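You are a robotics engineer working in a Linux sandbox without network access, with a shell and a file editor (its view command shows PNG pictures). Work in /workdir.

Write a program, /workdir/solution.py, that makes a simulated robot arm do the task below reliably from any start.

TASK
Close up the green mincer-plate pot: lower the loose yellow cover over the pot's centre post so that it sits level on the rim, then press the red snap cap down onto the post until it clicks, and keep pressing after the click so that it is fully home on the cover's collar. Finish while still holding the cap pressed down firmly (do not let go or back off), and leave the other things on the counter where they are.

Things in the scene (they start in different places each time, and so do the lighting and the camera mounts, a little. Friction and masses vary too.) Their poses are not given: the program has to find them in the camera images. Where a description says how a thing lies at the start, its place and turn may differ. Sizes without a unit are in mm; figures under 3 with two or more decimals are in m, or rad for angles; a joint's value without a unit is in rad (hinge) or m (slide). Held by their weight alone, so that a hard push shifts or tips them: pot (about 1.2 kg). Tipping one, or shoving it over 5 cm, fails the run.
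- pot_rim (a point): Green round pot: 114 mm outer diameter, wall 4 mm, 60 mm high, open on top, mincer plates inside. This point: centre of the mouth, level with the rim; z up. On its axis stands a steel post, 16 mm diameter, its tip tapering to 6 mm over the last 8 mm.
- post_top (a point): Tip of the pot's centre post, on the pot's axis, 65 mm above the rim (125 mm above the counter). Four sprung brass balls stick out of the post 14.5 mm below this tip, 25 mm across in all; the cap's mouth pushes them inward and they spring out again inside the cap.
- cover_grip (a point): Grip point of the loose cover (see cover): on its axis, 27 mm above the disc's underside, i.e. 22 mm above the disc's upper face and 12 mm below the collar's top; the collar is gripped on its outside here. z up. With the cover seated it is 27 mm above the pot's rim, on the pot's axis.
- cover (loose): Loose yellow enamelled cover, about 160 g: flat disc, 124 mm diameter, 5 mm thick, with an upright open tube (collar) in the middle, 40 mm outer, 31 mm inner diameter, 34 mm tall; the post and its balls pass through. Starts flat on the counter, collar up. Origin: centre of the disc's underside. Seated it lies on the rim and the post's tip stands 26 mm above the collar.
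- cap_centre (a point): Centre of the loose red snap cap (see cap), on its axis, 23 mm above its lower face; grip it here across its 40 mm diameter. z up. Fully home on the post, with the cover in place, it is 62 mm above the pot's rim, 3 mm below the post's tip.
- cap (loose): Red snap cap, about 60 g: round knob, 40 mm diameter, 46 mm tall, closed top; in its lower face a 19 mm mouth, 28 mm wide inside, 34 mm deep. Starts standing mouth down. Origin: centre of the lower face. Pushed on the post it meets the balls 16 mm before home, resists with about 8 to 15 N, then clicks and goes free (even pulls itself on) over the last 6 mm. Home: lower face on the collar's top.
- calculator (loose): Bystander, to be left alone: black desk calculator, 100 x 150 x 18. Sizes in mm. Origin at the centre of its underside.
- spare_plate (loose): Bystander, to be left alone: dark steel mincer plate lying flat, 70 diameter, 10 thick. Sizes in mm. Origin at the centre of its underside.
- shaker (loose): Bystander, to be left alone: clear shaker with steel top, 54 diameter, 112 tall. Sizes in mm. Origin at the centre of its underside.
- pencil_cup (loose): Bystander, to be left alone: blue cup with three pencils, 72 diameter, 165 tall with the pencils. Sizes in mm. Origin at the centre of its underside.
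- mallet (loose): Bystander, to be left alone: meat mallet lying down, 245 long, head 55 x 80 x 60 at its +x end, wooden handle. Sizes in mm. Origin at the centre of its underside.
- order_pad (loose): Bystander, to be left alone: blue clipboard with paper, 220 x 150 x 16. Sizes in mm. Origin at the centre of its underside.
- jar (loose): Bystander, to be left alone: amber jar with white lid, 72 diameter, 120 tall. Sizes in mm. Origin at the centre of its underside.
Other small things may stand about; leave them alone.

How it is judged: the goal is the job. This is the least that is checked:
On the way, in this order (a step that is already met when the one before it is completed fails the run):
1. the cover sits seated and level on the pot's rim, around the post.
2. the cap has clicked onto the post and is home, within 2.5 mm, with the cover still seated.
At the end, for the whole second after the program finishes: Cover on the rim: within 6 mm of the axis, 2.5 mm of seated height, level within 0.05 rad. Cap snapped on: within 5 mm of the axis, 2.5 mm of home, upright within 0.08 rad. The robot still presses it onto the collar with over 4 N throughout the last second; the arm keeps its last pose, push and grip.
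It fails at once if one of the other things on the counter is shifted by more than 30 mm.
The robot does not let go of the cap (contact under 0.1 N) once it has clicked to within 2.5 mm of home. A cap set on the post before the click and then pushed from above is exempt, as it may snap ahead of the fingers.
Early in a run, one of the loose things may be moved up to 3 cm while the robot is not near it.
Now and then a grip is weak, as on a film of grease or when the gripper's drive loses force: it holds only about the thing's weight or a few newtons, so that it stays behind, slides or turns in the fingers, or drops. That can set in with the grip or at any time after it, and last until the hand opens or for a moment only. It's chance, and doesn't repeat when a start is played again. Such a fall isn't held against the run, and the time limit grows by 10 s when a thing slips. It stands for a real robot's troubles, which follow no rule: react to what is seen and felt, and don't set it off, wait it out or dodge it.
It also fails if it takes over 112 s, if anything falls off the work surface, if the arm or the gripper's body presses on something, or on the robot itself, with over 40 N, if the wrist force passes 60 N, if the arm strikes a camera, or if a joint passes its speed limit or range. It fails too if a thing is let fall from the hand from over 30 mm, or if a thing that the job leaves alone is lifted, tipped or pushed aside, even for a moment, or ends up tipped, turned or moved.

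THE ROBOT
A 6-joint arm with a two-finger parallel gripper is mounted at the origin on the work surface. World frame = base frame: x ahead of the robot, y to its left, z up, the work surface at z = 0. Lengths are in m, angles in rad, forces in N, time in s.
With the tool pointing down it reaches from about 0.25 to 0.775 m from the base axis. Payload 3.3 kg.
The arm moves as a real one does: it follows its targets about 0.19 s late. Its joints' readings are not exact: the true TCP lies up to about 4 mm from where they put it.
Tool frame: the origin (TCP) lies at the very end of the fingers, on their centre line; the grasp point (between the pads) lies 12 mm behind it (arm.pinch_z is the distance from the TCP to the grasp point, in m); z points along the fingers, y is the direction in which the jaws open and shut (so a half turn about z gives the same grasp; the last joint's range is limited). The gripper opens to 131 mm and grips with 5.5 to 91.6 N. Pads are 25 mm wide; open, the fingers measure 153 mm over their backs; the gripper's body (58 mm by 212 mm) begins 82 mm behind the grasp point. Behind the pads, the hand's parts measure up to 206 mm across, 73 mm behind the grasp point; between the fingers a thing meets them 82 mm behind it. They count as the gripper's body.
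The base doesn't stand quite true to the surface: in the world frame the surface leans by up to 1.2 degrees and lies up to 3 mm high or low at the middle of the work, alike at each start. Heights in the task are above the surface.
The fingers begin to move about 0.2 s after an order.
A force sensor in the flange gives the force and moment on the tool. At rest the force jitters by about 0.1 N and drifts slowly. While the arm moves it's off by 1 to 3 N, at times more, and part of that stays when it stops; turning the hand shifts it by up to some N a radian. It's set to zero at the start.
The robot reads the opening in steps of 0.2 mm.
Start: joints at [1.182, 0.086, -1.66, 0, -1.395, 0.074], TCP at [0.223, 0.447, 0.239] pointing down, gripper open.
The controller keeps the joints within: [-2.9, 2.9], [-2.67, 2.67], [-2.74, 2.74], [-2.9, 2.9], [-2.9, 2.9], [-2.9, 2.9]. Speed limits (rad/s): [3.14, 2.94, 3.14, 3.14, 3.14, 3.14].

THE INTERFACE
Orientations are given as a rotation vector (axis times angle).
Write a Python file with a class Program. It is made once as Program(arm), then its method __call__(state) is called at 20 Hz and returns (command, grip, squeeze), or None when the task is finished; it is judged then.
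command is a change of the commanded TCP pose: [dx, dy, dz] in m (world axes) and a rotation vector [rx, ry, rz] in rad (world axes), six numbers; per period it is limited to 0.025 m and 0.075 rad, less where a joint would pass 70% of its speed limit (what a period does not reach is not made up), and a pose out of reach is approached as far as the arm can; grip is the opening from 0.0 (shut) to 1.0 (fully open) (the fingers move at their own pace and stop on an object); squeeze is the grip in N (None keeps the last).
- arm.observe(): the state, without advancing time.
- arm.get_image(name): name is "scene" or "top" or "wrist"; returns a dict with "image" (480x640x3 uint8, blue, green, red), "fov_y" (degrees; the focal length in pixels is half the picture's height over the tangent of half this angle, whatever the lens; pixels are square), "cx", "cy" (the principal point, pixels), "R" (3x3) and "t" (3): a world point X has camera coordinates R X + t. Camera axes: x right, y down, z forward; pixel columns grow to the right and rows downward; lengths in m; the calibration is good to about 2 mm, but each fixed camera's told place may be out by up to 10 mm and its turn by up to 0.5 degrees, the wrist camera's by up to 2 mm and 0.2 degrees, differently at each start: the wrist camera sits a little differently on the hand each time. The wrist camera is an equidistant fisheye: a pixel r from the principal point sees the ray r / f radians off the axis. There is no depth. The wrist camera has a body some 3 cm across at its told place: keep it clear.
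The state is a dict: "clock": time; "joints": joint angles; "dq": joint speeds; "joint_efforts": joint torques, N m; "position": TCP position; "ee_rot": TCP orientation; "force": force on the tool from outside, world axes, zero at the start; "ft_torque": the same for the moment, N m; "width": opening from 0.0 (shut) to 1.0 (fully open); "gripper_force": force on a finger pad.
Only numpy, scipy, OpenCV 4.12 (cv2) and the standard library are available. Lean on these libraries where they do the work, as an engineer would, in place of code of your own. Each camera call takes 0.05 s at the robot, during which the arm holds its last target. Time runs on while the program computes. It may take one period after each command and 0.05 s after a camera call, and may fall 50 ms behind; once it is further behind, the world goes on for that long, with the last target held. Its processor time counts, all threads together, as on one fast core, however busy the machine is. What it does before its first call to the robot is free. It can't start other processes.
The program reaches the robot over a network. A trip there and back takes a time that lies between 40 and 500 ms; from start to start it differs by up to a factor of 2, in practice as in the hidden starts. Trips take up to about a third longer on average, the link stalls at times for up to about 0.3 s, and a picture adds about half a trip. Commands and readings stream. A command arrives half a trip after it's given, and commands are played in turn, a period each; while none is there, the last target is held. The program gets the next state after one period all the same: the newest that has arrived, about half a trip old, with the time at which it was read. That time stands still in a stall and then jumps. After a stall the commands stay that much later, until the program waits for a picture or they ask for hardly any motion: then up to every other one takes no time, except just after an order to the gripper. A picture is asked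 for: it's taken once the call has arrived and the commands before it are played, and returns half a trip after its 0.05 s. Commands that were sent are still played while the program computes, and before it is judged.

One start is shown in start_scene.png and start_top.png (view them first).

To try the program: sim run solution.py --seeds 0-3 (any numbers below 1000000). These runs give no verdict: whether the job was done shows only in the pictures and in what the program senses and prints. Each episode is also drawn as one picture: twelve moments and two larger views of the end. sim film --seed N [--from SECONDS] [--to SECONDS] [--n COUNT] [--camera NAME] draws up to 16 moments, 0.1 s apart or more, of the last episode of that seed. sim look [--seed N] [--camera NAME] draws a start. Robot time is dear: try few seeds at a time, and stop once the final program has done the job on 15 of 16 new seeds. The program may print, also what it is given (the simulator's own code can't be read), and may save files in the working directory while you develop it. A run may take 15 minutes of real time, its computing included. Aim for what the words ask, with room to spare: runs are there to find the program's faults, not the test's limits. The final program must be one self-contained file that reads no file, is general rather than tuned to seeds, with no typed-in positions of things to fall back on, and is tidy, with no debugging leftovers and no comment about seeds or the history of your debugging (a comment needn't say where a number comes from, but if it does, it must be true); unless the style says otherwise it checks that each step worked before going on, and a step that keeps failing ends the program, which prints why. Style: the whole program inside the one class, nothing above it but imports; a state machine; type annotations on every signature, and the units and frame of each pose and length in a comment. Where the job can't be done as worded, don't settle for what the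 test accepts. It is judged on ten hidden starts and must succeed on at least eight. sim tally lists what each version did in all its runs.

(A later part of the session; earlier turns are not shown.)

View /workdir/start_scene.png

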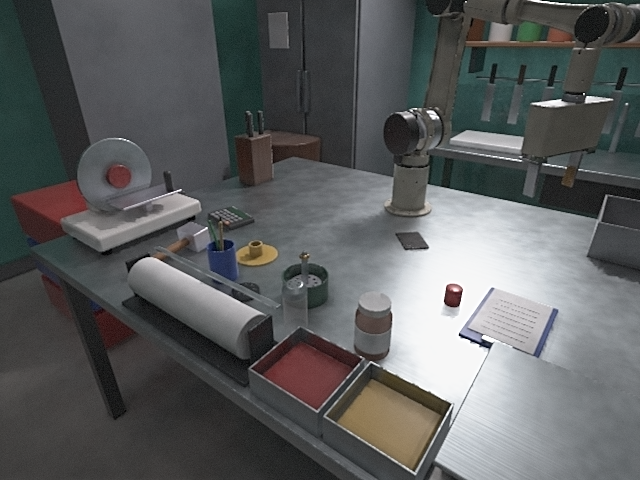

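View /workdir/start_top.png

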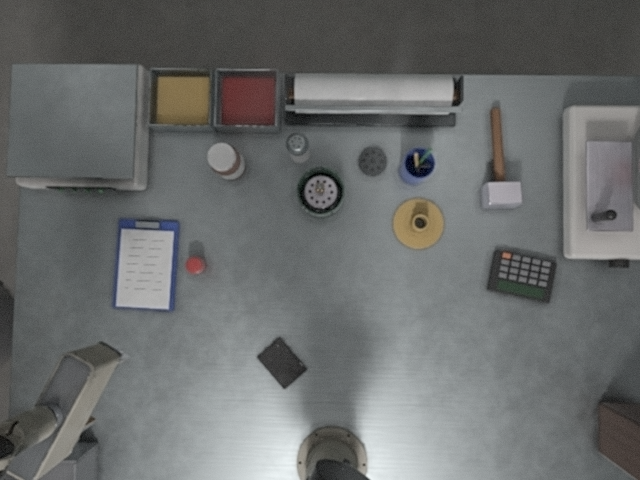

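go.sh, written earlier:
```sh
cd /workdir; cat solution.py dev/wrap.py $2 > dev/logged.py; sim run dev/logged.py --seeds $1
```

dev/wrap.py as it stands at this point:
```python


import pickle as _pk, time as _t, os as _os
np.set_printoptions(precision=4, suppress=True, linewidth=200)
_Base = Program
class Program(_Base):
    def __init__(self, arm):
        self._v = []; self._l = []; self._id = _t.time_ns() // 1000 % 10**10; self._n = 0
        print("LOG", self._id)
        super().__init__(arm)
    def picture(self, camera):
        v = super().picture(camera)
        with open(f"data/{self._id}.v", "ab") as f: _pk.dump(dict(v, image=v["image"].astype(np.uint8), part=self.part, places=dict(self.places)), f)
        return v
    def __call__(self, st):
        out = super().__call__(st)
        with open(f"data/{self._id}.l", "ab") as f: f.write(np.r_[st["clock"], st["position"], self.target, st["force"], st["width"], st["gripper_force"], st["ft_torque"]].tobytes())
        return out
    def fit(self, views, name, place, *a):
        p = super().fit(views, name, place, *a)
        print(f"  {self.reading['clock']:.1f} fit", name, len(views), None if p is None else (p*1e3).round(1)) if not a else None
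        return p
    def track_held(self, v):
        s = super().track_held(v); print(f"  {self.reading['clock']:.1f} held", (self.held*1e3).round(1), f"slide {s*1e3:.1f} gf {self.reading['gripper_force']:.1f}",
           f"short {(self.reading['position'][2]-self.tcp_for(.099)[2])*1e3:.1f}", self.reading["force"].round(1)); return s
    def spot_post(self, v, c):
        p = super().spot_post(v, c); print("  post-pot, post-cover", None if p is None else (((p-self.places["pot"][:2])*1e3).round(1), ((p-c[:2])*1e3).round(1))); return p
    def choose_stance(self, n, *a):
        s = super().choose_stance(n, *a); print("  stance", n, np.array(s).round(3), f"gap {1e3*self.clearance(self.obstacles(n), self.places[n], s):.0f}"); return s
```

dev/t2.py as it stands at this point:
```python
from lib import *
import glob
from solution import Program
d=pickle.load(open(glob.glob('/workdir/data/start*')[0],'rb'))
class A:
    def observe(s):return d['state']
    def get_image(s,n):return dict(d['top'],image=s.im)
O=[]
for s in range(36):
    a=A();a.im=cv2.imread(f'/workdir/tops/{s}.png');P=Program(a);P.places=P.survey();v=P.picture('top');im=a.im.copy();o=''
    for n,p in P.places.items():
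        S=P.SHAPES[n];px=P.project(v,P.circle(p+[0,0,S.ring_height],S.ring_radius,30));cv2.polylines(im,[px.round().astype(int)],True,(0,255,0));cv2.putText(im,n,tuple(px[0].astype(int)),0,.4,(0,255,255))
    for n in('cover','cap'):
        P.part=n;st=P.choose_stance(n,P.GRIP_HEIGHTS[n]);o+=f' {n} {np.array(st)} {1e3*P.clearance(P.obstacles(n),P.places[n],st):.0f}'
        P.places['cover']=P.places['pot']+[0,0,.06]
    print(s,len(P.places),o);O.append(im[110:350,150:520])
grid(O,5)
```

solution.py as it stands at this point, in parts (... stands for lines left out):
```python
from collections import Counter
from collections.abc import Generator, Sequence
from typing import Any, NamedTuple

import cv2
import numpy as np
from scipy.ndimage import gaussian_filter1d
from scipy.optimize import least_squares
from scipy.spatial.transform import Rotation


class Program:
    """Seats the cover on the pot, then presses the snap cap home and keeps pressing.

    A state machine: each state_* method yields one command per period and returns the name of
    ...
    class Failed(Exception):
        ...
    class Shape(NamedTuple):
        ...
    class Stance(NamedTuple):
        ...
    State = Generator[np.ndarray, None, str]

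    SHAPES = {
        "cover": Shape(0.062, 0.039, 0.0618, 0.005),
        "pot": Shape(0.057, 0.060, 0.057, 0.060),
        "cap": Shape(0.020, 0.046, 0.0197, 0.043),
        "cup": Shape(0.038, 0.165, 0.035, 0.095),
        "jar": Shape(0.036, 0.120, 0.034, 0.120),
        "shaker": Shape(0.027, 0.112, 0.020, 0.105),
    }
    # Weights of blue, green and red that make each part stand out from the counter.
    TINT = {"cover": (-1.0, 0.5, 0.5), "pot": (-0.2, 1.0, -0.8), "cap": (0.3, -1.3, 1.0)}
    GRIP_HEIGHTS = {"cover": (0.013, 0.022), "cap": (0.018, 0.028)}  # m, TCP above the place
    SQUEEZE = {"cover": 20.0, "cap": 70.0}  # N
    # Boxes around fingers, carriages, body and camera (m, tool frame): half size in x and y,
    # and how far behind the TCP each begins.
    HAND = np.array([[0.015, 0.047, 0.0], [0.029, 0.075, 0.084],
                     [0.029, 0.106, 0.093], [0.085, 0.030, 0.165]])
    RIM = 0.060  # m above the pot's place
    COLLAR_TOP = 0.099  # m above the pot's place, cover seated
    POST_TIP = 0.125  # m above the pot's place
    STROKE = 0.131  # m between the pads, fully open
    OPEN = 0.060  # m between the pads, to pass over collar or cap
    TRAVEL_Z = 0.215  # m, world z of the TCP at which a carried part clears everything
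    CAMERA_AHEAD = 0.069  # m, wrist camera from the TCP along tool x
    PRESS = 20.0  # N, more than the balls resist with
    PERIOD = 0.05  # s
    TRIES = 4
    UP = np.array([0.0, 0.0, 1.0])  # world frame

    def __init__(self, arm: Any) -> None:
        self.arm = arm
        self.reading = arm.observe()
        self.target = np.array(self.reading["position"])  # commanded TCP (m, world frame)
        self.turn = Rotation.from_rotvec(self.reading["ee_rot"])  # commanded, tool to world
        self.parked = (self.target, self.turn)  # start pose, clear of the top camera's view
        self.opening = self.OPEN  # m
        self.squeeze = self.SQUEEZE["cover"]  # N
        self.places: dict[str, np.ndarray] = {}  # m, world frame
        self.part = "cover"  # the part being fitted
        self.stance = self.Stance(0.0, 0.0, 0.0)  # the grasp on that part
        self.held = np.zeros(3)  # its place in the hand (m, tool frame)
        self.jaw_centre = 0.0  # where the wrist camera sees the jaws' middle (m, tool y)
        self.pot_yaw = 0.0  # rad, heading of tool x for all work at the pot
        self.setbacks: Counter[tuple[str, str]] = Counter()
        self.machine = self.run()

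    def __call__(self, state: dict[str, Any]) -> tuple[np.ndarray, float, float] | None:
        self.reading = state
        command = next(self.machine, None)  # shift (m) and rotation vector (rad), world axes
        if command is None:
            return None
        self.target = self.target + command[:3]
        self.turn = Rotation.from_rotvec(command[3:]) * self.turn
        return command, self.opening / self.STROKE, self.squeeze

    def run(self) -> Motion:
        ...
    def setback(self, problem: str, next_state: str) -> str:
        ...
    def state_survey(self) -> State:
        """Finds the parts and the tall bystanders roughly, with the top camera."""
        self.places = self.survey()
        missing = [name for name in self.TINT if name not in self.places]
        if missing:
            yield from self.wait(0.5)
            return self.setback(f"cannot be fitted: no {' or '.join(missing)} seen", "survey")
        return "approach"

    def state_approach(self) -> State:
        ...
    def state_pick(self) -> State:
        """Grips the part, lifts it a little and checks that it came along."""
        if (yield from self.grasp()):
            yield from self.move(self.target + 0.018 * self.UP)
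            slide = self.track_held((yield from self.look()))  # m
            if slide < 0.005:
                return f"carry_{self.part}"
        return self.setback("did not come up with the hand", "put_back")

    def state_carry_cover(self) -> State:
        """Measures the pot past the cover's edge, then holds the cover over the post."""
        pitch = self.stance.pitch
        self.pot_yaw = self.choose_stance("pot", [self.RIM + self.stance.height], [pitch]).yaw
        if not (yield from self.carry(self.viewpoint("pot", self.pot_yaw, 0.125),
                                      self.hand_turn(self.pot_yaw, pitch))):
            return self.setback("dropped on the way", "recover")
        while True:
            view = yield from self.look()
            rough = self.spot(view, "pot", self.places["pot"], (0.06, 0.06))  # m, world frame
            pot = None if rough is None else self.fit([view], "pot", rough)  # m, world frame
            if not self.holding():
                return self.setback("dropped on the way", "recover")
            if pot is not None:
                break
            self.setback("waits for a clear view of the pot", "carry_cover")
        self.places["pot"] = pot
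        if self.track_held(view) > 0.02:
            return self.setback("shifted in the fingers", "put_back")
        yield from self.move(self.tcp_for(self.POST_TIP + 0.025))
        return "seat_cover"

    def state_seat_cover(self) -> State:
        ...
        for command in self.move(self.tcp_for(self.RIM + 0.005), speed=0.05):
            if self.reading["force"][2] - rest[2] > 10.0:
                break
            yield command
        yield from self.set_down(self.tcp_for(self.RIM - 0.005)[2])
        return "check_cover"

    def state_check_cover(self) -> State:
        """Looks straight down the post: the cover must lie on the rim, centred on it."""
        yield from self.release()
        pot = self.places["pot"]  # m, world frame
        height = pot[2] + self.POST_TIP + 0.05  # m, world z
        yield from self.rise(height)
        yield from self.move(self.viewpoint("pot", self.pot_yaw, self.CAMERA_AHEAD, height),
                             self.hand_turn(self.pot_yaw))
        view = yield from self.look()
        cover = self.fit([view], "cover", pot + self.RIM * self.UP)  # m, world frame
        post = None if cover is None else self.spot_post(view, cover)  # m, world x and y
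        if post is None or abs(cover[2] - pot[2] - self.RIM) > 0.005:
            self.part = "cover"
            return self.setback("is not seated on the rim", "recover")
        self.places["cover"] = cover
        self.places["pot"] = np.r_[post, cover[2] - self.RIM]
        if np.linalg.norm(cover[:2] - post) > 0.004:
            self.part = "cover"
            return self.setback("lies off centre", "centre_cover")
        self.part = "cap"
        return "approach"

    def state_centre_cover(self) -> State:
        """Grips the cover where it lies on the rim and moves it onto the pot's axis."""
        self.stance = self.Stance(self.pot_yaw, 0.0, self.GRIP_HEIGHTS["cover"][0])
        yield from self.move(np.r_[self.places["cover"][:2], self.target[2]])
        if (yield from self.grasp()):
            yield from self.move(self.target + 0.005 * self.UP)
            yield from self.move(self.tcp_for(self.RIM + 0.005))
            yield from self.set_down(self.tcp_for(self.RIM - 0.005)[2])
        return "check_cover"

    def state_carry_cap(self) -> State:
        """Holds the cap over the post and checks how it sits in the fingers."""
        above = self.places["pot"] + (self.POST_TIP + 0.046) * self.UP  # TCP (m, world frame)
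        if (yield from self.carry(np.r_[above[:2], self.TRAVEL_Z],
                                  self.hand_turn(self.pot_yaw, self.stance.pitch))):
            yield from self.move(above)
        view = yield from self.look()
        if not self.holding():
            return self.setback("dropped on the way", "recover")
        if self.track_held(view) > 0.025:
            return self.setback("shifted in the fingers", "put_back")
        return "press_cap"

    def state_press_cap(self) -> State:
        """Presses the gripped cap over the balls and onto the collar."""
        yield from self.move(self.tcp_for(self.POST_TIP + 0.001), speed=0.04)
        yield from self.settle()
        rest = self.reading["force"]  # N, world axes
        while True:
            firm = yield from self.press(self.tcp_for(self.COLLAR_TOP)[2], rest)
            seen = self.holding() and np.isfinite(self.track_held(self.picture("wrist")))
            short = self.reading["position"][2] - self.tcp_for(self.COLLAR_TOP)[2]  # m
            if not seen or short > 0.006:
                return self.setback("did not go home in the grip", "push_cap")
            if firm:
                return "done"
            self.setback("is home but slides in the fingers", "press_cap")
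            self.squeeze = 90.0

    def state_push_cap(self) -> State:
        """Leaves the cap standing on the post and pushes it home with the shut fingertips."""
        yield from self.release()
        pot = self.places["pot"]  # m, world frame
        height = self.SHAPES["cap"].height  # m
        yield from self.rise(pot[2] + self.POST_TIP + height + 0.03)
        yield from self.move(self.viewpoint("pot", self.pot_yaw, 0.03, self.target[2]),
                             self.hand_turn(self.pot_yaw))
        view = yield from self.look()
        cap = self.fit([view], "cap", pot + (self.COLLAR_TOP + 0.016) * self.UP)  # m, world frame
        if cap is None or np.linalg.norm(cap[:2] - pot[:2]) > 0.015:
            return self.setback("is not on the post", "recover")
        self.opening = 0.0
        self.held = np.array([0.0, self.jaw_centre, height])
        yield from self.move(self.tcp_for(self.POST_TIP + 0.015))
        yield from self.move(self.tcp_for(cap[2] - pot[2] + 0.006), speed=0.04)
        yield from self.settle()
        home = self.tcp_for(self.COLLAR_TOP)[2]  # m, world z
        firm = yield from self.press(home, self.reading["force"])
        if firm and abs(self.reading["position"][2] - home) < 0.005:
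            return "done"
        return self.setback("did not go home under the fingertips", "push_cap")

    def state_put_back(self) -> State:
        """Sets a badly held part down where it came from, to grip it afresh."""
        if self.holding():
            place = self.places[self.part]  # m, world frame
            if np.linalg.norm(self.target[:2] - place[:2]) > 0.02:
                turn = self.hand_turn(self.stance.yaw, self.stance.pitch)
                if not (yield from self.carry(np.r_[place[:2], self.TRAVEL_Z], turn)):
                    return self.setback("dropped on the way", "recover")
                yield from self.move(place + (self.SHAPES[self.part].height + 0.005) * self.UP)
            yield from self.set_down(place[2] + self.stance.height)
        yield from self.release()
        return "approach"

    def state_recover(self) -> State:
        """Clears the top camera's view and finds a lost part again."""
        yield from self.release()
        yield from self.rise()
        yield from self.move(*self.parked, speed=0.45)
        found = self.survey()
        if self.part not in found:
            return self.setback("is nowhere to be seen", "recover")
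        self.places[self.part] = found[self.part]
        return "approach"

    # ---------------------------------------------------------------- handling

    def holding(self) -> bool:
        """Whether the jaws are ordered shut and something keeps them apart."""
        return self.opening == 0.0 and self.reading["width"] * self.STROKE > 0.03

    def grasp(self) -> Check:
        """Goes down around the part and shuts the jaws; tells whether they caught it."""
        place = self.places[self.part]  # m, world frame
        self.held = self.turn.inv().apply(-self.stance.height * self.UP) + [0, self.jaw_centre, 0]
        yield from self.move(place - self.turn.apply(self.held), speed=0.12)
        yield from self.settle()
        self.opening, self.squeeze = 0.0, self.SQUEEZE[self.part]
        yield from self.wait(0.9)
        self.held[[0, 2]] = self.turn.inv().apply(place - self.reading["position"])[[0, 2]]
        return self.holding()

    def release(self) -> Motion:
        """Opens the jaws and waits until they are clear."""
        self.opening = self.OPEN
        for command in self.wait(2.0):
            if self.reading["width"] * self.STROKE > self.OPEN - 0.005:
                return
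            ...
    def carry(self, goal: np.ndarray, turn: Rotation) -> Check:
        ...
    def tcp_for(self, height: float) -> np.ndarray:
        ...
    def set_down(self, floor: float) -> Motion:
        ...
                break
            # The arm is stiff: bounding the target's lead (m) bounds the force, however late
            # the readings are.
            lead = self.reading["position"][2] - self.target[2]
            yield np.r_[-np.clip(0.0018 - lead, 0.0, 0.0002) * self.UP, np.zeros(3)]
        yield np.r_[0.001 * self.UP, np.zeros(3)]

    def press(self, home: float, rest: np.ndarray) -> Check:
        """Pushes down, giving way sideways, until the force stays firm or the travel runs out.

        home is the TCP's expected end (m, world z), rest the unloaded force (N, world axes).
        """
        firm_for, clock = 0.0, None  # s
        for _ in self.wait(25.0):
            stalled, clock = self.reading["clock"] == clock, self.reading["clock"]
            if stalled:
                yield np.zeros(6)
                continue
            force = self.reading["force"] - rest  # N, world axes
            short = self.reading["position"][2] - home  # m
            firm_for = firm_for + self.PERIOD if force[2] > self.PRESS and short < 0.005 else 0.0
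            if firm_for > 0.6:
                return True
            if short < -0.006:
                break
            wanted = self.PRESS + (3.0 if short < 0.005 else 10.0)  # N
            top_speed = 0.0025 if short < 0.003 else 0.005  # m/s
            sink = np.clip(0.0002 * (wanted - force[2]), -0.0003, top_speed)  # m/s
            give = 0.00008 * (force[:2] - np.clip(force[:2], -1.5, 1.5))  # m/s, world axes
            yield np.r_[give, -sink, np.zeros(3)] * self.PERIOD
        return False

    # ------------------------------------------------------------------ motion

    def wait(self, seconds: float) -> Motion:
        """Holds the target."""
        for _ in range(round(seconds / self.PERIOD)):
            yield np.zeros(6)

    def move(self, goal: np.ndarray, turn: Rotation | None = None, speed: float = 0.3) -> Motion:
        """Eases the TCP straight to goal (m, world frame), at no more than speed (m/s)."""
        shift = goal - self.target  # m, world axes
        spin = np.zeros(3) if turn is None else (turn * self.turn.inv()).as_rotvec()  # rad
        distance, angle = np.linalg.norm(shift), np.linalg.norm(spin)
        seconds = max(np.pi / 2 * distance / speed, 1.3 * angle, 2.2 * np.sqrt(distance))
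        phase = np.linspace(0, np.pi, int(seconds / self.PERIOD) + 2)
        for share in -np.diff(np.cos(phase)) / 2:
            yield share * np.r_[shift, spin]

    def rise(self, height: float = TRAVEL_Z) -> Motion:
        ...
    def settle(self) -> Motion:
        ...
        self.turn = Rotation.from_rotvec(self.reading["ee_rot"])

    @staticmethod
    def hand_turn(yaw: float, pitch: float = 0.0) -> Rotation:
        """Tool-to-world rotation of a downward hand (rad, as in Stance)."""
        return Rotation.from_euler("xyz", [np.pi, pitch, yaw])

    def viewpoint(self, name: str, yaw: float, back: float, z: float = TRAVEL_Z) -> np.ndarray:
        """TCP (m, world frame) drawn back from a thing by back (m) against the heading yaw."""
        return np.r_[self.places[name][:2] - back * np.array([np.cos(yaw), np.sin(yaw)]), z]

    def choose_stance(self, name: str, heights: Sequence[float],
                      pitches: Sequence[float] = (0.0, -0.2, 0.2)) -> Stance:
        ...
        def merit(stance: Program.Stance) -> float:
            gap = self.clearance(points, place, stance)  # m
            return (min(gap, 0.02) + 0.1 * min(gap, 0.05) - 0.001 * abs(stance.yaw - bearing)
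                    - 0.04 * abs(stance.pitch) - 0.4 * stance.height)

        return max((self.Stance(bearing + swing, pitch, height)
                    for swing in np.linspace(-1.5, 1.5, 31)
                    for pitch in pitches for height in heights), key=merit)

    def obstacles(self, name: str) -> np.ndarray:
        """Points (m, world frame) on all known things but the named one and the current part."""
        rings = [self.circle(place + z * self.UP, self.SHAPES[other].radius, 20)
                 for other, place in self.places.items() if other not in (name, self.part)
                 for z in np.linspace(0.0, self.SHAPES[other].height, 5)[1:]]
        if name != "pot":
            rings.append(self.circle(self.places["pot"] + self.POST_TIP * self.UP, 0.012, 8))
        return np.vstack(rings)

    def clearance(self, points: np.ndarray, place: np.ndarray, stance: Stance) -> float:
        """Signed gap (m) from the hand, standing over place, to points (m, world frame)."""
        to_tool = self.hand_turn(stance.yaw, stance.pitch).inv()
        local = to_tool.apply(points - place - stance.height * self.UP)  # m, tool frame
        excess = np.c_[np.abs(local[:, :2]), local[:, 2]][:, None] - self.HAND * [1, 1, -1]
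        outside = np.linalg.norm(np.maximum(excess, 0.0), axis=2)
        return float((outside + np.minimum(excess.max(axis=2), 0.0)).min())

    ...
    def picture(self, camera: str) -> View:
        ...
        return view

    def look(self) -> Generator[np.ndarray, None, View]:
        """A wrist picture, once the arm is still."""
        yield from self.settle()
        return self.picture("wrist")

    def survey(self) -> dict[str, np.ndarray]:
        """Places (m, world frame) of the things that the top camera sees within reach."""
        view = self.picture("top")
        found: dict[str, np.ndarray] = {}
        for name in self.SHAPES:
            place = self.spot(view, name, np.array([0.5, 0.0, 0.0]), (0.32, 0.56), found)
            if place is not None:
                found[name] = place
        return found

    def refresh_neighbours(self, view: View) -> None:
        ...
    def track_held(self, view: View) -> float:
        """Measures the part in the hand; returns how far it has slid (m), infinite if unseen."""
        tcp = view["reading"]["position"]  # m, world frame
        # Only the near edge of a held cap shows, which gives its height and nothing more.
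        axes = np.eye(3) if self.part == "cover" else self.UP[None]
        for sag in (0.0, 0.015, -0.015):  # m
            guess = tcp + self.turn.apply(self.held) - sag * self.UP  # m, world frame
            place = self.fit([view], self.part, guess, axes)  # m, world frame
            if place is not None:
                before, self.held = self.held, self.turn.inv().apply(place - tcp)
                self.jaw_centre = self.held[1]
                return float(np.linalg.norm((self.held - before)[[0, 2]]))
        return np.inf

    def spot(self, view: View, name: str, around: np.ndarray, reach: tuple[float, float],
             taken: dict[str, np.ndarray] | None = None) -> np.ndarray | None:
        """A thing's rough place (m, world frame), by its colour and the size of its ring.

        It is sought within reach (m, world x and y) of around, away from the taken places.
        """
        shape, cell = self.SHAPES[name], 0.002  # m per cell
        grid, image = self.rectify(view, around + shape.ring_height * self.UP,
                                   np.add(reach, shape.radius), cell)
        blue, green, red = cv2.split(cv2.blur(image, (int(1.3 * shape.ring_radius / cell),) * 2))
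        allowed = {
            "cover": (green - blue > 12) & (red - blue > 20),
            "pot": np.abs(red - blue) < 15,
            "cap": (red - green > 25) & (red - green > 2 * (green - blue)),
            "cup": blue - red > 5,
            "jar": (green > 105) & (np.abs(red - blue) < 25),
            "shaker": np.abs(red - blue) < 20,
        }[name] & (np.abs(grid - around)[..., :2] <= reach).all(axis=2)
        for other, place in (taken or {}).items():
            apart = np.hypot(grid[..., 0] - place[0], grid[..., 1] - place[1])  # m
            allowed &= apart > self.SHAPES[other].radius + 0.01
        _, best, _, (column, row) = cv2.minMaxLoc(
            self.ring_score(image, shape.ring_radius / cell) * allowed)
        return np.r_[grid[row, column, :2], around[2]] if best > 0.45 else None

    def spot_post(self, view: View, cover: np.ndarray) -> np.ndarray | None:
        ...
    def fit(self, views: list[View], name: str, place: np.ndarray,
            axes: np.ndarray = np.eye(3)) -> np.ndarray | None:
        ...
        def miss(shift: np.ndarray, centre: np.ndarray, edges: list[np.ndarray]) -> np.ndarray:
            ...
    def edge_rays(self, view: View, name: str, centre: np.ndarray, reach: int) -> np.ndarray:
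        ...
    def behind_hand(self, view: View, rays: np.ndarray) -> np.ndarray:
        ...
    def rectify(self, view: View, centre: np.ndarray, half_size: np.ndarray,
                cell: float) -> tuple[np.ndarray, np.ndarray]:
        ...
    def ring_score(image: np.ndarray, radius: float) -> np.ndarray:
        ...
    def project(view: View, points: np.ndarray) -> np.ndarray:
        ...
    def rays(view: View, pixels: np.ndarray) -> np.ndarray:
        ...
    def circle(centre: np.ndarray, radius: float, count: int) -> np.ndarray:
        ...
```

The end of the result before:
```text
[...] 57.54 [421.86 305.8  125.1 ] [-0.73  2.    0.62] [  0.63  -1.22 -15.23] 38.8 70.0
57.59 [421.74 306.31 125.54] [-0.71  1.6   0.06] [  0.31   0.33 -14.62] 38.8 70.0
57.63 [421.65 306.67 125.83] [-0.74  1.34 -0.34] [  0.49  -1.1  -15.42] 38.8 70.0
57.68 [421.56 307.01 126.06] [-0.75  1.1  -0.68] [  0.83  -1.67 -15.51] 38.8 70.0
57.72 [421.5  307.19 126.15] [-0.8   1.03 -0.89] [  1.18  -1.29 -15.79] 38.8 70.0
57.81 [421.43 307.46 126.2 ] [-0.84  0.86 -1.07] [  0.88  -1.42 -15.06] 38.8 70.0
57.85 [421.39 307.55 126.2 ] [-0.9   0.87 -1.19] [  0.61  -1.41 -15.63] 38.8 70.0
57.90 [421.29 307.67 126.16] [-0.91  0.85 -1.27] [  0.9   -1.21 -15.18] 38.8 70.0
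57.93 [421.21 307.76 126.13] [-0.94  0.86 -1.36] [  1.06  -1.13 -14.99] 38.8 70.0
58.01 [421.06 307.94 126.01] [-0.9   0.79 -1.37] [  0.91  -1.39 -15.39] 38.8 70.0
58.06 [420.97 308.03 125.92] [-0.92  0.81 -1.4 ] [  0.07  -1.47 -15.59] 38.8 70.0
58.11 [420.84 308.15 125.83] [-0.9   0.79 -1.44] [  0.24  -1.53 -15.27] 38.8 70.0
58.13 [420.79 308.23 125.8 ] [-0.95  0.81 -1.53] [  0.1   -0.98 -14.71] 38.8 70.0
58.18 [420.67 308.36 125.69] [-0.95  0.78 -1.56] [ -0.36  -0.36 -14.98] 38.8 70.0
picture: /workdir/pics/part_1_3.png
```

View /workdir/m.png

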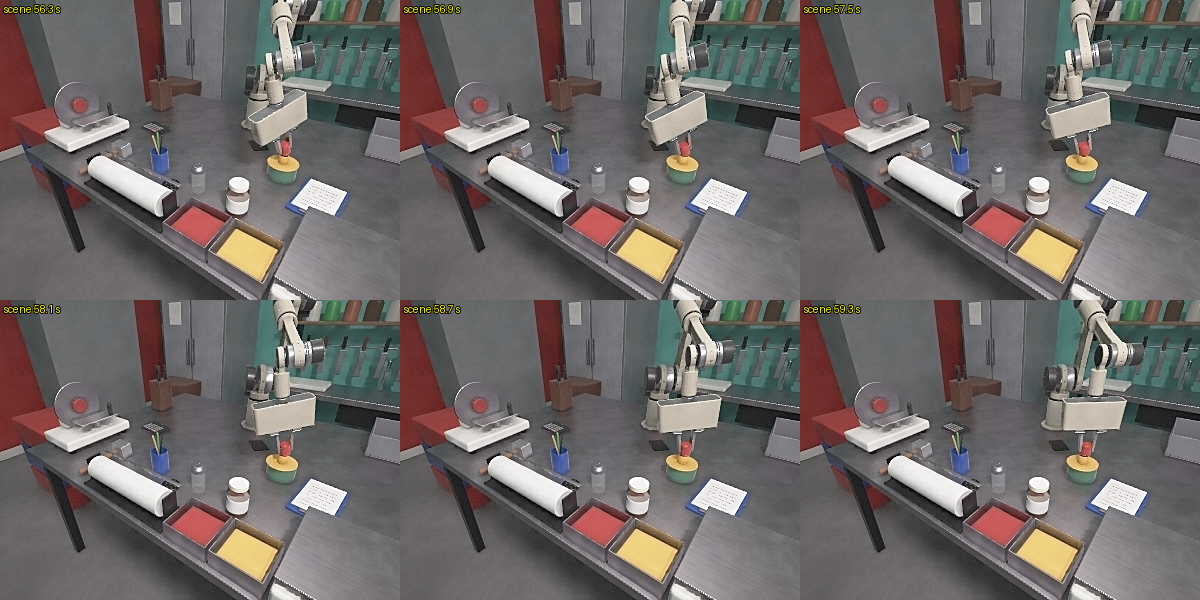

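```bash
cd /workdir; cat > dev/edit1.py <<'E'
s=open('solution.py').read()
def between(a,b,new):
    global s
    i=s.index(a);j=s.index(b,i);s=s[:i]+new+s[j:]
def rep(a,b):
    global s
    assert s.count(a)==1,(s.count(a),a);s=s.replace(a,b)
rep('''    PRESS = 20.0  # N, more than the balls resist with
''','''    ON_BALLS = 0.017  # m short of home: the cap resting on the balls
    BINDS = 0.0153  # m short of home: the cap under BIND_FORCE
    BIND_FORCE = 16.0  # N; a cap that bears this on the balls has to be rocked over them
    ROCK_FORCE = 43.0  # N, the most that is asked for while rocking
    HOLD_FORCE = 20.0  # N, onto the collar at the end
    LEAN = 0.38  # rad, about tool x while rocking
    SWEEP = 0.5  # rad, how far that lean swings about world z
''')
rep("  # rad, heading of tool x for all work at the pot","  # rad, heading of tool x for measuring the post and fitting the cap")
rep('''        self.pot_yaw = self.choose_stance("pot", [self.RIM + self.stance.height], [pitch]).yaw
        if not (yield from self.carry(self.viewpoint("pot", self.pot_yaw, 0.125),
                                      self.hand_turn(self.pot_yaw, pitch))):
''','''        yaw = self.choose_stance("pot", [self.RIM + self.stance.height], [pitch]).yaw
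        if not (yield from self.carry(self.viewpoint("pot", yaw, 0.125),
                                      self.hand_turn(yaw, pitch))):
''')
rep('''seen", "survey")
''','''seen", "survey")
        self.pot_yaw = np.arctan2(self.places["pot"][1], self.places["pot"][0])
''')
between('    def state_check_cover','    def state_centre_cover','''    def state_check_cover(self) -> State:
        """Looks straight down the post: the cover must lie on the rim, centred on it."""
        yield from self.release()
        if not self.measure_post((yield from self.look_down_post())):
            return self.setback("is not seated on the rim", "recover")
        if np.linalg.norm((self.places["cover"] - self.places["pot"])[:2]) > 0.0035:
            return self.setback("lies off centre", "centre_cover")
        self.part = "cap"
        return "approach"

''')
between('    def state_carry_cap','    def state_put_back','''    def state_carry_cap(self) -> State:
        """Takes the cap to the post, checks how it sits in the fingers and starts it on."""
        above = self.places["pot"] + (self.POST_TIP + 0.046) * self.UP  # TCP (m, world frame)
        if (yield from self.carry(np.r_[above[:2], self.TRAVEL_Z],
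                                  self.hand_turn(self.pot_yaw, self.stance.pitch))):
            yield from self.move(above)
        view = yield from self.look()
        if not self.holding():
            return self.setback("dropped on the way", "regrip_cap")
        if self.track_held(view) > 0.02:
            return self.setback("shifted in the fingers", "put_back")
        yield from self.move(self.tcp_for(self.POST_TIP), speed=0.04)
        return "press_cap"

    def state_press_cap(self) -> State:
        """Pushes the cap straight down until it is past the balls or binds on them."""
        yield from self.settle()
        self.rest = self.reading["force"]
        for _ in self.wait(12.0):
            if self.short_of_home() < 0.008:
                return "hold_cap"
            if self.load()[2] > self.BIND_FORCE:
                if self.short_of_home() < 0.022:
                    return "rock_cap"
                break
            yield self.push(30.0, 0.004, self.turn)
        return self.setback("did not enter over the post", "find_post")

    def state_rock_cap(self) -> State:
        """Leans, swings and twists the cap under a growing load until it clicks.

        Pushed straight, the balls can resist with nearly all that the wrist may bear. Leaning
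        takes the mouth over them one after another, and the twist keeps it from sticking.
        """
        click = self.short_of_home() - self.BINDS + 0.0088  # m short of home, once it has jumped
        side = self.choose_lean_side()
        for time in np.arange(0.0, 22.0, self.PERIOD):  # s
            if self.short_of_home() < click or not self.holding():
                break
            turn = self.rocked_turn(side * min(self.LEAN, 0.2 * time),
                                    self.SWEEP * np.sin(1.2 * time), 0.18 * np.sin(6.0 * time))
            yield self.push(min(self.ROCK_FORCE, 20.0 + 3.0 * time), 0.003, turn)
        return "hold_cap"

    def state_hold_cap(self) -> State:
        """Stands the cap upright, follows it down, presses it on the collar and checks it."""
        lean = self.turn * self.hand_turn(0.0, self.stance.pitch).inv()
        upright = self.hand_turn(lean.as_euler("xyz")[2], self.stance.pitch)
        for turn in Slerp([0, 1], Rotation.concatenate([self.turn, upright]))(self.ease(1.5)):
            # The snap pulls hard enough to lift the pot, so the hand has to follow at once.
            ahead = self.target[2] - self.tcp_for(self.COLLAR_TOP)[2]  # m
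            yield self.push(self.HOLD_FORCE, 0.01 if ahead > 0.0 else 0.001, turn, gain=0.0003)
        while True:
            firm = yield from self.press_firmly()
            slide = self.track_held(self.picture("wrist")) if self.holding() else np.inf  # m
            if not self.holding() or self.short_of_home() > 0.007:
                return self.setback("has not clicked home", "regrip_cap")
            if firm and np.isfinite(slide) and self.load()[2] > 0.6 * self.HOLD_FORCE:
                return "done"
            self.setback("is not held firmly on the collar", "hold_cap")

    def state_regrip_cap(self) -> State:
        """Leaves the unclicked cap on the balls and grips it afresh, standing it upright."""
        if self.holding():
            yield from self.rise(self.reading["position"][2] + 0.001)
            yield from self.settle()
        yield from self.release()
        view = yield from self.look_down_post()
        cover = self.fit([view], "cover", self.places["cover"])  # m, world frame
        if cover is not None:  # the pot may have been dragged a little, with the cover on it
            self.places["pot"] = self.places["pot"] + cover - self.places["cover"]
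            self.places["cover"] = cover
        cap = self.places["pot"] + (self.COLLAR_TOP + self.ON_BALLS) * self.UP  # m, world frame
        lean = self.cap_lean(view, cap)  # m, world x and y
        if lean is None:
            return self.setback("is not on the post", "recover")
        yaw = self.pot_yaw
        if np.linalg.norm(lean) > 0.003:  # jaws that shut along the lean stand the cap up
            yaw += (np.arctan2(lean[1], lean[0]) - yaw) % np.pi - np.pi / 2
            self.opening = 0.11
        self.stance = self.Stance(yaw, 0.0, self.GRIP_HEIGHTS["cap"][0])
        yield from self.move(np.r_[cap[:2], self.target[2]], self.hand_turn(yaw))
        if not (yield from self.grasp(cap)):
            return self.setback("was missed on the post", "regrip_cap")
        yield from self.move(self.target + 0.003 * self.UP, self.hand_turn(self.pot_yaw))
        return "press_cap"

    def state_find_post(self) -> State:
        """Measures the post again, with the cap in the hand."""
        if self.measure_post((yield from self.look_down_post())):
            return "carry_cap"
        return self.setback("waits for a clear view of the post", "find_post")

''')
rep('''        if (yield from self.grasp()):
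            yield from self.move(self.target + 0.018''','''        if (yield from self.grasp(self.places[self.part])):
            yield from self.move(self.target + 0.018''')
rep("self.grasp()):",'self.grasp(self.places["cover"])):')
rep('''    def grasp(self) -> Check:
        """Goes down around the part and shuts the jaws; tells whether they caught it."""
        place = self.places[self.part]  # m, world frame
''','''    def grasp(self, place: np.ndarray) -> Check:
        """Goes down and shuts the jaws on the part at place (m, world frame), if it is there."""
''')
between('    def press(self','    # ------------------------------------------------------------------ motion','''    def load(self) -> np.ndarray:
        """Force on the cap since pressing began (N, world axes)."""
        return self.reading["force"] - self.rest

    def short_of_home(self) -> float:
        """Height (m) of the held cap's lower face above the collar."""
        below = Rotation.from_rotvec(self.reading["ee_rot"]).apply(self.held * [1, 0, 1])  # m
        return (self.reading["position"] + below - self.places["pot"])[2] - self.COLLAR_TOP

    def push(self, wanted: float, speed: float, turn: Rotation,
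             gain: float = 0.00015) -> np.ndarray:
        """One command that seeks a load (N), gives way sideways and turns about the cap's mouth.

        It sinks at no more than speed (m/s), by gain (m/s per N), and not on a stale reading.
        """
        load = self.load()
        sink = np.clip(gain * (wanted - load[2]), -0.004, speed)  # m/s
        give = 0.00008 * (load[:2] - np.clip(load[:2], -3.0, 3.0))  # m/s, world axes
        mouth = self.held * [1, 0, 1]  # m, tool frame
        shift = self.turn.apply(mouth) - turn.apply(mouth)  # m, world axes
        if not self.stale:
            shift += np.r_[give, -sink] * self.PERIOD
        return np.r_[shift, (turn * self.turn.inv()).as_rotvec()]

    def press_firmly(self) -> Check:
        """Builds up the holding force; tells whether it stays, rather than the fingers sliding."""
        floor = min(self.short_of_home(), 0.0) - 0.005  # m short of home
        firm_for = 0.0  # s
        for _ in self.wait(8.0):
            near = abs(self.load()[2] - self.HOLD_FORCE) < 5.0
            firm_for = firm_for + self.PERIOD if near else 0.0
            if firm_for > 0.5:
                return True
            if self.short_of_home() < floor:
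                return False
            yield self.push(self.HOLD_FORCE, 0.003, self.turn)
        return self.load()[2] > self.HOLD_FORCE

''')
rep('''        self.reading = state
''','''        self.stale = state["clock"] == self.reading["clock"]
        self.reading = state
''')
rep('''        self.reading = arm.observe()
''','''        self.reading = arm.observe()
        self.stale = False  # the link has stalled, and the reading is the previous one again
        self.rest = np.zeros(3)  # force reading with the cap unloaded (N, world axes)
''')
rep("import Rotation","import Rotation, Slerp")
rep("speed=0.45","speed=0.35")
between('        shift = goal - self.target','    def rise','''        start, flip = self.target, self.hand_turn(0.0)  # m, world frame
        # Blending yaw itself never takes the short way round through the last joint's limit.
        first, last = ((each * flip).as_euler("xyz")
                       for each in (self.turn, self.turn if turn is None else turn))  # rad
        distance, angle = np.linalg.norm(goal - start), np.linalg.norm(last - first)  # m, rad
        seconds = max(np.pi / 2 * distance / speed, 1.3 * angle, 2.2 * np.sqrt(distance))
        for share in self.ease(seconds):
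            step = Rotation.from_euler("xyz", first + share * (last - first)) * flip
            yield np.r_[start + share * (goal - start) - self.target,
                        (step * self.turn.inv()).as_rotvec()]

    def ease(self, seconds: float) -> np.ndarray:
        """Shares of a motion, one per period, that rise smoothly to 1."""
        return (1 - np.cos(np.linspace(0, np.pi, int(seconds / self.PERIOD) + 2)[1:])) / 2

''')
rep('''    def viewpoint(''','''    def rocked_turn(self, lean: float, swing: float, twist: float) -> Rotation:
        """Tool-to-world rotation for a cap leaned, swung about world z and twisted (rad)."""
        return (Rotation.from_euler("zxz", [twist, lean, self.pot_yaw + swing])
                * self.hand_turn(0.0, self.stance.pitch))

    def viewpoint(''')
rep('''            gap = self.clearance(points, place, stance)  # m
''','''            gap = self.clearance(points, place + stance.height * self.UP,
                                 self.hand_turn(stance.yaw, stance.pitch))  # m
''')
rep('''    def obstacles(''','''    def choose_lean_side(self) -> int:
        """The sign of the lean that keeps the rocking hand farthest from the bystanders."""
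        points = self.obstacles("pot")  # m, world frame

        def gap(side: int) -> float:
            turns = (self.rocked_turn(side * self.LEAN, swing, 0.0)
                     for swing in np.linspace(-self.SWEEP, self.SWEEP, 5))
            return min(self.clearance(points[points[:, 2] > 0.11], self.target, turn)
                       for turn in turns)

        return max((1, -1), key=gap)

    def obstacles(''')
between('    def clearance','        excess =','''    def clearance(self, points: np.ndarray, tcp: np.ndarray, turn: Rotation) -> float:
        """Signed gap (m) from the hand at tcp to points (both m, world frame)."""
        local = turn.inv().apply(points - tcp)  # m, tool frame
''')
rep('''    def survey(self)''','''    def look_down_post(self) -> Generator[np.ndarray, None, View]:
        """A wrist picture from straight above the post."""
        height = self.places["pot"][2] + self.POST_TIP + 0.06  # m, world z
        yield from self.rise(height)
        yield from self.move(self.viewpoint("pot", self.pot_yaw, self.CAMERA_AHEAD, height),
                             self.hand_turn(self.pot_yaw))
        return (yield from self.look())

    def measure_post(self, view: View) -> bool:
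        """Updates the places of cover and pot; tells whether the cover lies around the post."""
        seat = self.places["pot"] + self.RIM * self.UP  # m, world frame
        cover = self.fit([view], "cover", seat)  # m, world frame
        post = None if cover is None else self.spot_post(view, cover)  # m, world x and y
        if post is None or abs(cover[2] - seat[2]) > 0.004:
            return False
        self.places.update(cover=cover, pot=np.r_[post, cover[2] - self.RIM])
        return True

    def cap_lean(self, view: View, place: np.ndarray) -> np.ndarray | None:
        """Offset (m, world x and y) of the cap's middle from above place (m, world frame)."""
        middle = place + self.SHAPES["cap"].height / 2 * self.UP  # m, world frame
        grid, image = self.rectify(view, middle, np.full(2, 0.055), 0.001)
        red = image @ self.TINT["cap"] > 25
        if red.sum() < 700:
            return None
        offset = (grid[red].mean(axis=0) - middle)[:2]  # m
        return offset if np.linalg.norm(offset) < 0.025 else None

    def survey(self)''')
between('        # Only the near edge of a held cap','                self.jaw_centre = self.held[1]','''        axes = np.eye(3)
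        if self.part == "cap":
            # Only the near edge of a held cap shows, which gives its height and nothing more.
            # Seen aslant, that rounded edge appears 2 mm lower than it does from above.
            axes, tcp = self.UP[None], tcp - 0.002 * self.UP
        for sag in (0.0, -0.015, 0.015):  # m
            guess = tcp + self.turn.apply(self.held) - sag * self.UP  # m, world frame
            place = self.fit([view], self.part, guess, axes)  # m, world frame
            if place is not None:
                before, self.held = self.held, self.turn.inv().apply(place - tcp)
''')
rep('''        "jar": Shape(0.036, 0.120, 0.034, 0.120),
        "shaker": Shape(0.027, 0.112, 0.020, 0.105),
''','''        "shaker": Shape(0.027, 0.112, 0.020, 0.105),
        "jar": Shape(0.036, 0.120, 0.034, 0.120),
''')
rep('"cup": blue - red > 5,','"cup": blue - red > 0.12 * blue,')
open('solution.py','w').write(s)
w=open('dev/wrap.py').read()
w=w.replace("self.places[n], s)","self.places[n]+s.height*self.UP, self.hand_turn(s.yaw,s.pitch))")
w+='''    def state_rock_cap(self):
        t = self.reading["clock"]; a = self.short_of_home(); r = yield from super().state_rock_cap()
        print(f"  rock at {t:.1f} bind {a*1e3:.1f} took {self.reading['clock']-t:.1f}"); return r
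    def run(self):
        yield from super().run()
        F = []
        for c in self.wait(1.5):
            F.append(self.load()[2]); yield c
        v = self.picture("wrist"); c = _Base.fit(self, [v], "cover", self.places["cover"]); m = self.reading["position"] + self.turn.apply(self.held)
        print(f"  END force {min(F):.1f}..{max(F):.1f} short {self.short_of_home()*1e3:.1f} dragged", ((m-self.places["pot"])[:2]*1e3).round(1), "cap-cover", None if c is None else ((m-c)*1e3).round(1))
'''
open('dev/wrap.py','w').write(w)
E
python3 dev/edit1.py && sed -i 's/P.places\[n\],st)/P.places[n]+st.height*P.UP,P.hand_turn(st.yaw,st.pitch))/' dev/t2.py && python3 dev/t2.py | awk '$2!=6'; bash dev/go.sh 4-7 | grep -v -e ' fit ' -e 'gf 20'
```

View /workdir/m.png

```text
seed 4: stopped at 6.81 s: the force at the wrist passed 60 N (6.81 s, 0.36 s of it while the program computed)
  peaks (forces smoothed over 0.04 s; joint_speed as a share of its limit): {'wrist_N': 61.18, 'joint_speed': 0.19}
  printed:
    LOG 7366909572
      stance cover [0.507 0.    0.013] gap 105
      stance cover [0.502 0.    0.013] gap 104
seed 5: ran (78.74 s, 0.34 s of it while the program computed)
  peaks (forces smoothed over 0.04 s; joint_speed as a share of its limit): {'wrist_N': 40.21, 'joint_speed': 0.42}
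  printed:
    LOG 7366895066
      stance cover [-0.312  0.     0.013] gap 45
      stance cover [-0.315  0.     0.013] gap 45
      stance pot [-0.189  0.     0.073] gap 190
      post-pot, post-cover (array([ 0.6, -0.9]), array([ 0.5, -0.5]))
      stance cap [-0.109  0.     0.018] gap 50
      stance cap [0.386 0.    0.018] gap 56
      36.8 held [-0.2  1.6 18.4] slide inf gf 2.5 short -81.7 [ 2.7 -0.4 -0.8]
    36.8 s: the cap did not come up with the hand.
      stance cap [0.387 0.    0.018] gap 56
      stance cap [0.186 0.    0.018] gap 52
      54.8 held [-0.2  1.6 19.8] slide 1.3 gf 70.0 short -77.7 [ 2.8 -0.4 -0.2]
      59.4 held [-0.2  1.6 18.3] slide 1.4 gf 70.0 short 54.1 [ 3.8 -1.8  0.1]
      rock at 64.4 bind 16.4 took 8.3
      75.5 held [-0.2  1.6 17.7] slide 0.6 gf 70.0 short 2.3 [-3.3 -1.9 23.8]
    Done: the cover is seated and the cap is held pressed home.
      END force 23.6..24.0 short 2.3 dragged [-0.1 -0.4] cap-cover [ 2.6  3.5 40.7]
seed 6: ran (57.24 s, 0.37 s of it while the program computed)
  peaks (forces smoothed over 0.04 s; joint_speed as a share of its limit): {'wrist_N': 35.38, 'joint_speed': 0.37}
  printed:
    LOG 7366911523
      stance cover [-0.559  0.     0.013] gap 38
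      stance cover [-0.769  0.     0.013] gap 42
      stance pot [-0.494  0.     0.073] gap 194
      post-pot, post-cover (array([ 0.5, -0.6]), array([ 0.5, -0.5]))
      stance cap [0.409 0.2   0.018] gap 15
      stance cap [0.411 0.2   0.018] gap 15
      34.3 held [ 2.6  1.9 13.9] slide 4.3 gf 70.0 short -72.6 [ 2.2 -2.4 -1.3]
      39.2 held [ 2.8  1.9 15. ] slide 1.2 gf 70.0 short 57.3 [ 1.2 -5.9 -1.2]
      rock at 43.8 bind 18.7 took 7.0
      54.0 held [ 2.8  1.9 15. ] slide 0.1 gf 70.0 short 3.9 [-1.  -0.5 17.1]
    Done: the cover is seated and the cap is held pressed home.
      END force 18.9..19.4 short 3.9 dragged [ 0.2 -0.1] cap-cover [ 0.6  3.6 40.9]
seed 7: ran (57.62 s, 0.36 s of it while the program computed)
  peaks (forces smoothed over 0.04 s; joint_speed as a share of its limit): {'wrist_N': 42.61, 'joint_speed': 0.44}
  printed:
    LOG 7366796663
      stance cover [0.366 0.    0.013] gap 59
      stance cover [0.369 0.    0.013] gap 63
      stance pot [-0.328  0.     0.073] gap 105
      post-pot, post-cover (array([ 0.7, -0.8]), array([ 1.5, -0.5]))
      stance cap [-0.795  0.     0.018] gap 49
      stance cap [-0.871  0.     0.018] gap 53
      34.0 held [ 0.1  0.5 18.4] slide 0.0 gf 70.0 short -79.3 [-2.3 -4.6 -0.8]
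      37.5 held [ 0.1  0.5 19.1] slide 0.7 gf 70.0 short 53.3 [-1.1 -3.4 -0.1]
      rock at 43.0 bind 14.5 took 7.8
      54.4 held [ 0.1  0.5 18.9] slide 0.2 gf 70.0 short 0.0 [-9.7 -2.9 24.2]
    Done: the cover is seated and the cap is held pressed home.
      END force 24.7..25.1 short 0.0 dragged [-0.3  0.1] cap-cover [ 2.6  1.9 38.1]
seed 4 drawn, picture: /workdir/pics/film_23_4.png
seed 5 drawn, picture: /workdir/pics/film_23_5.png
seed 6 drawn, picture: /workdir/pics/film_23_6.png
seed 7 drawn, picture: /workdir/pics/film_23_7.png
4 run
```

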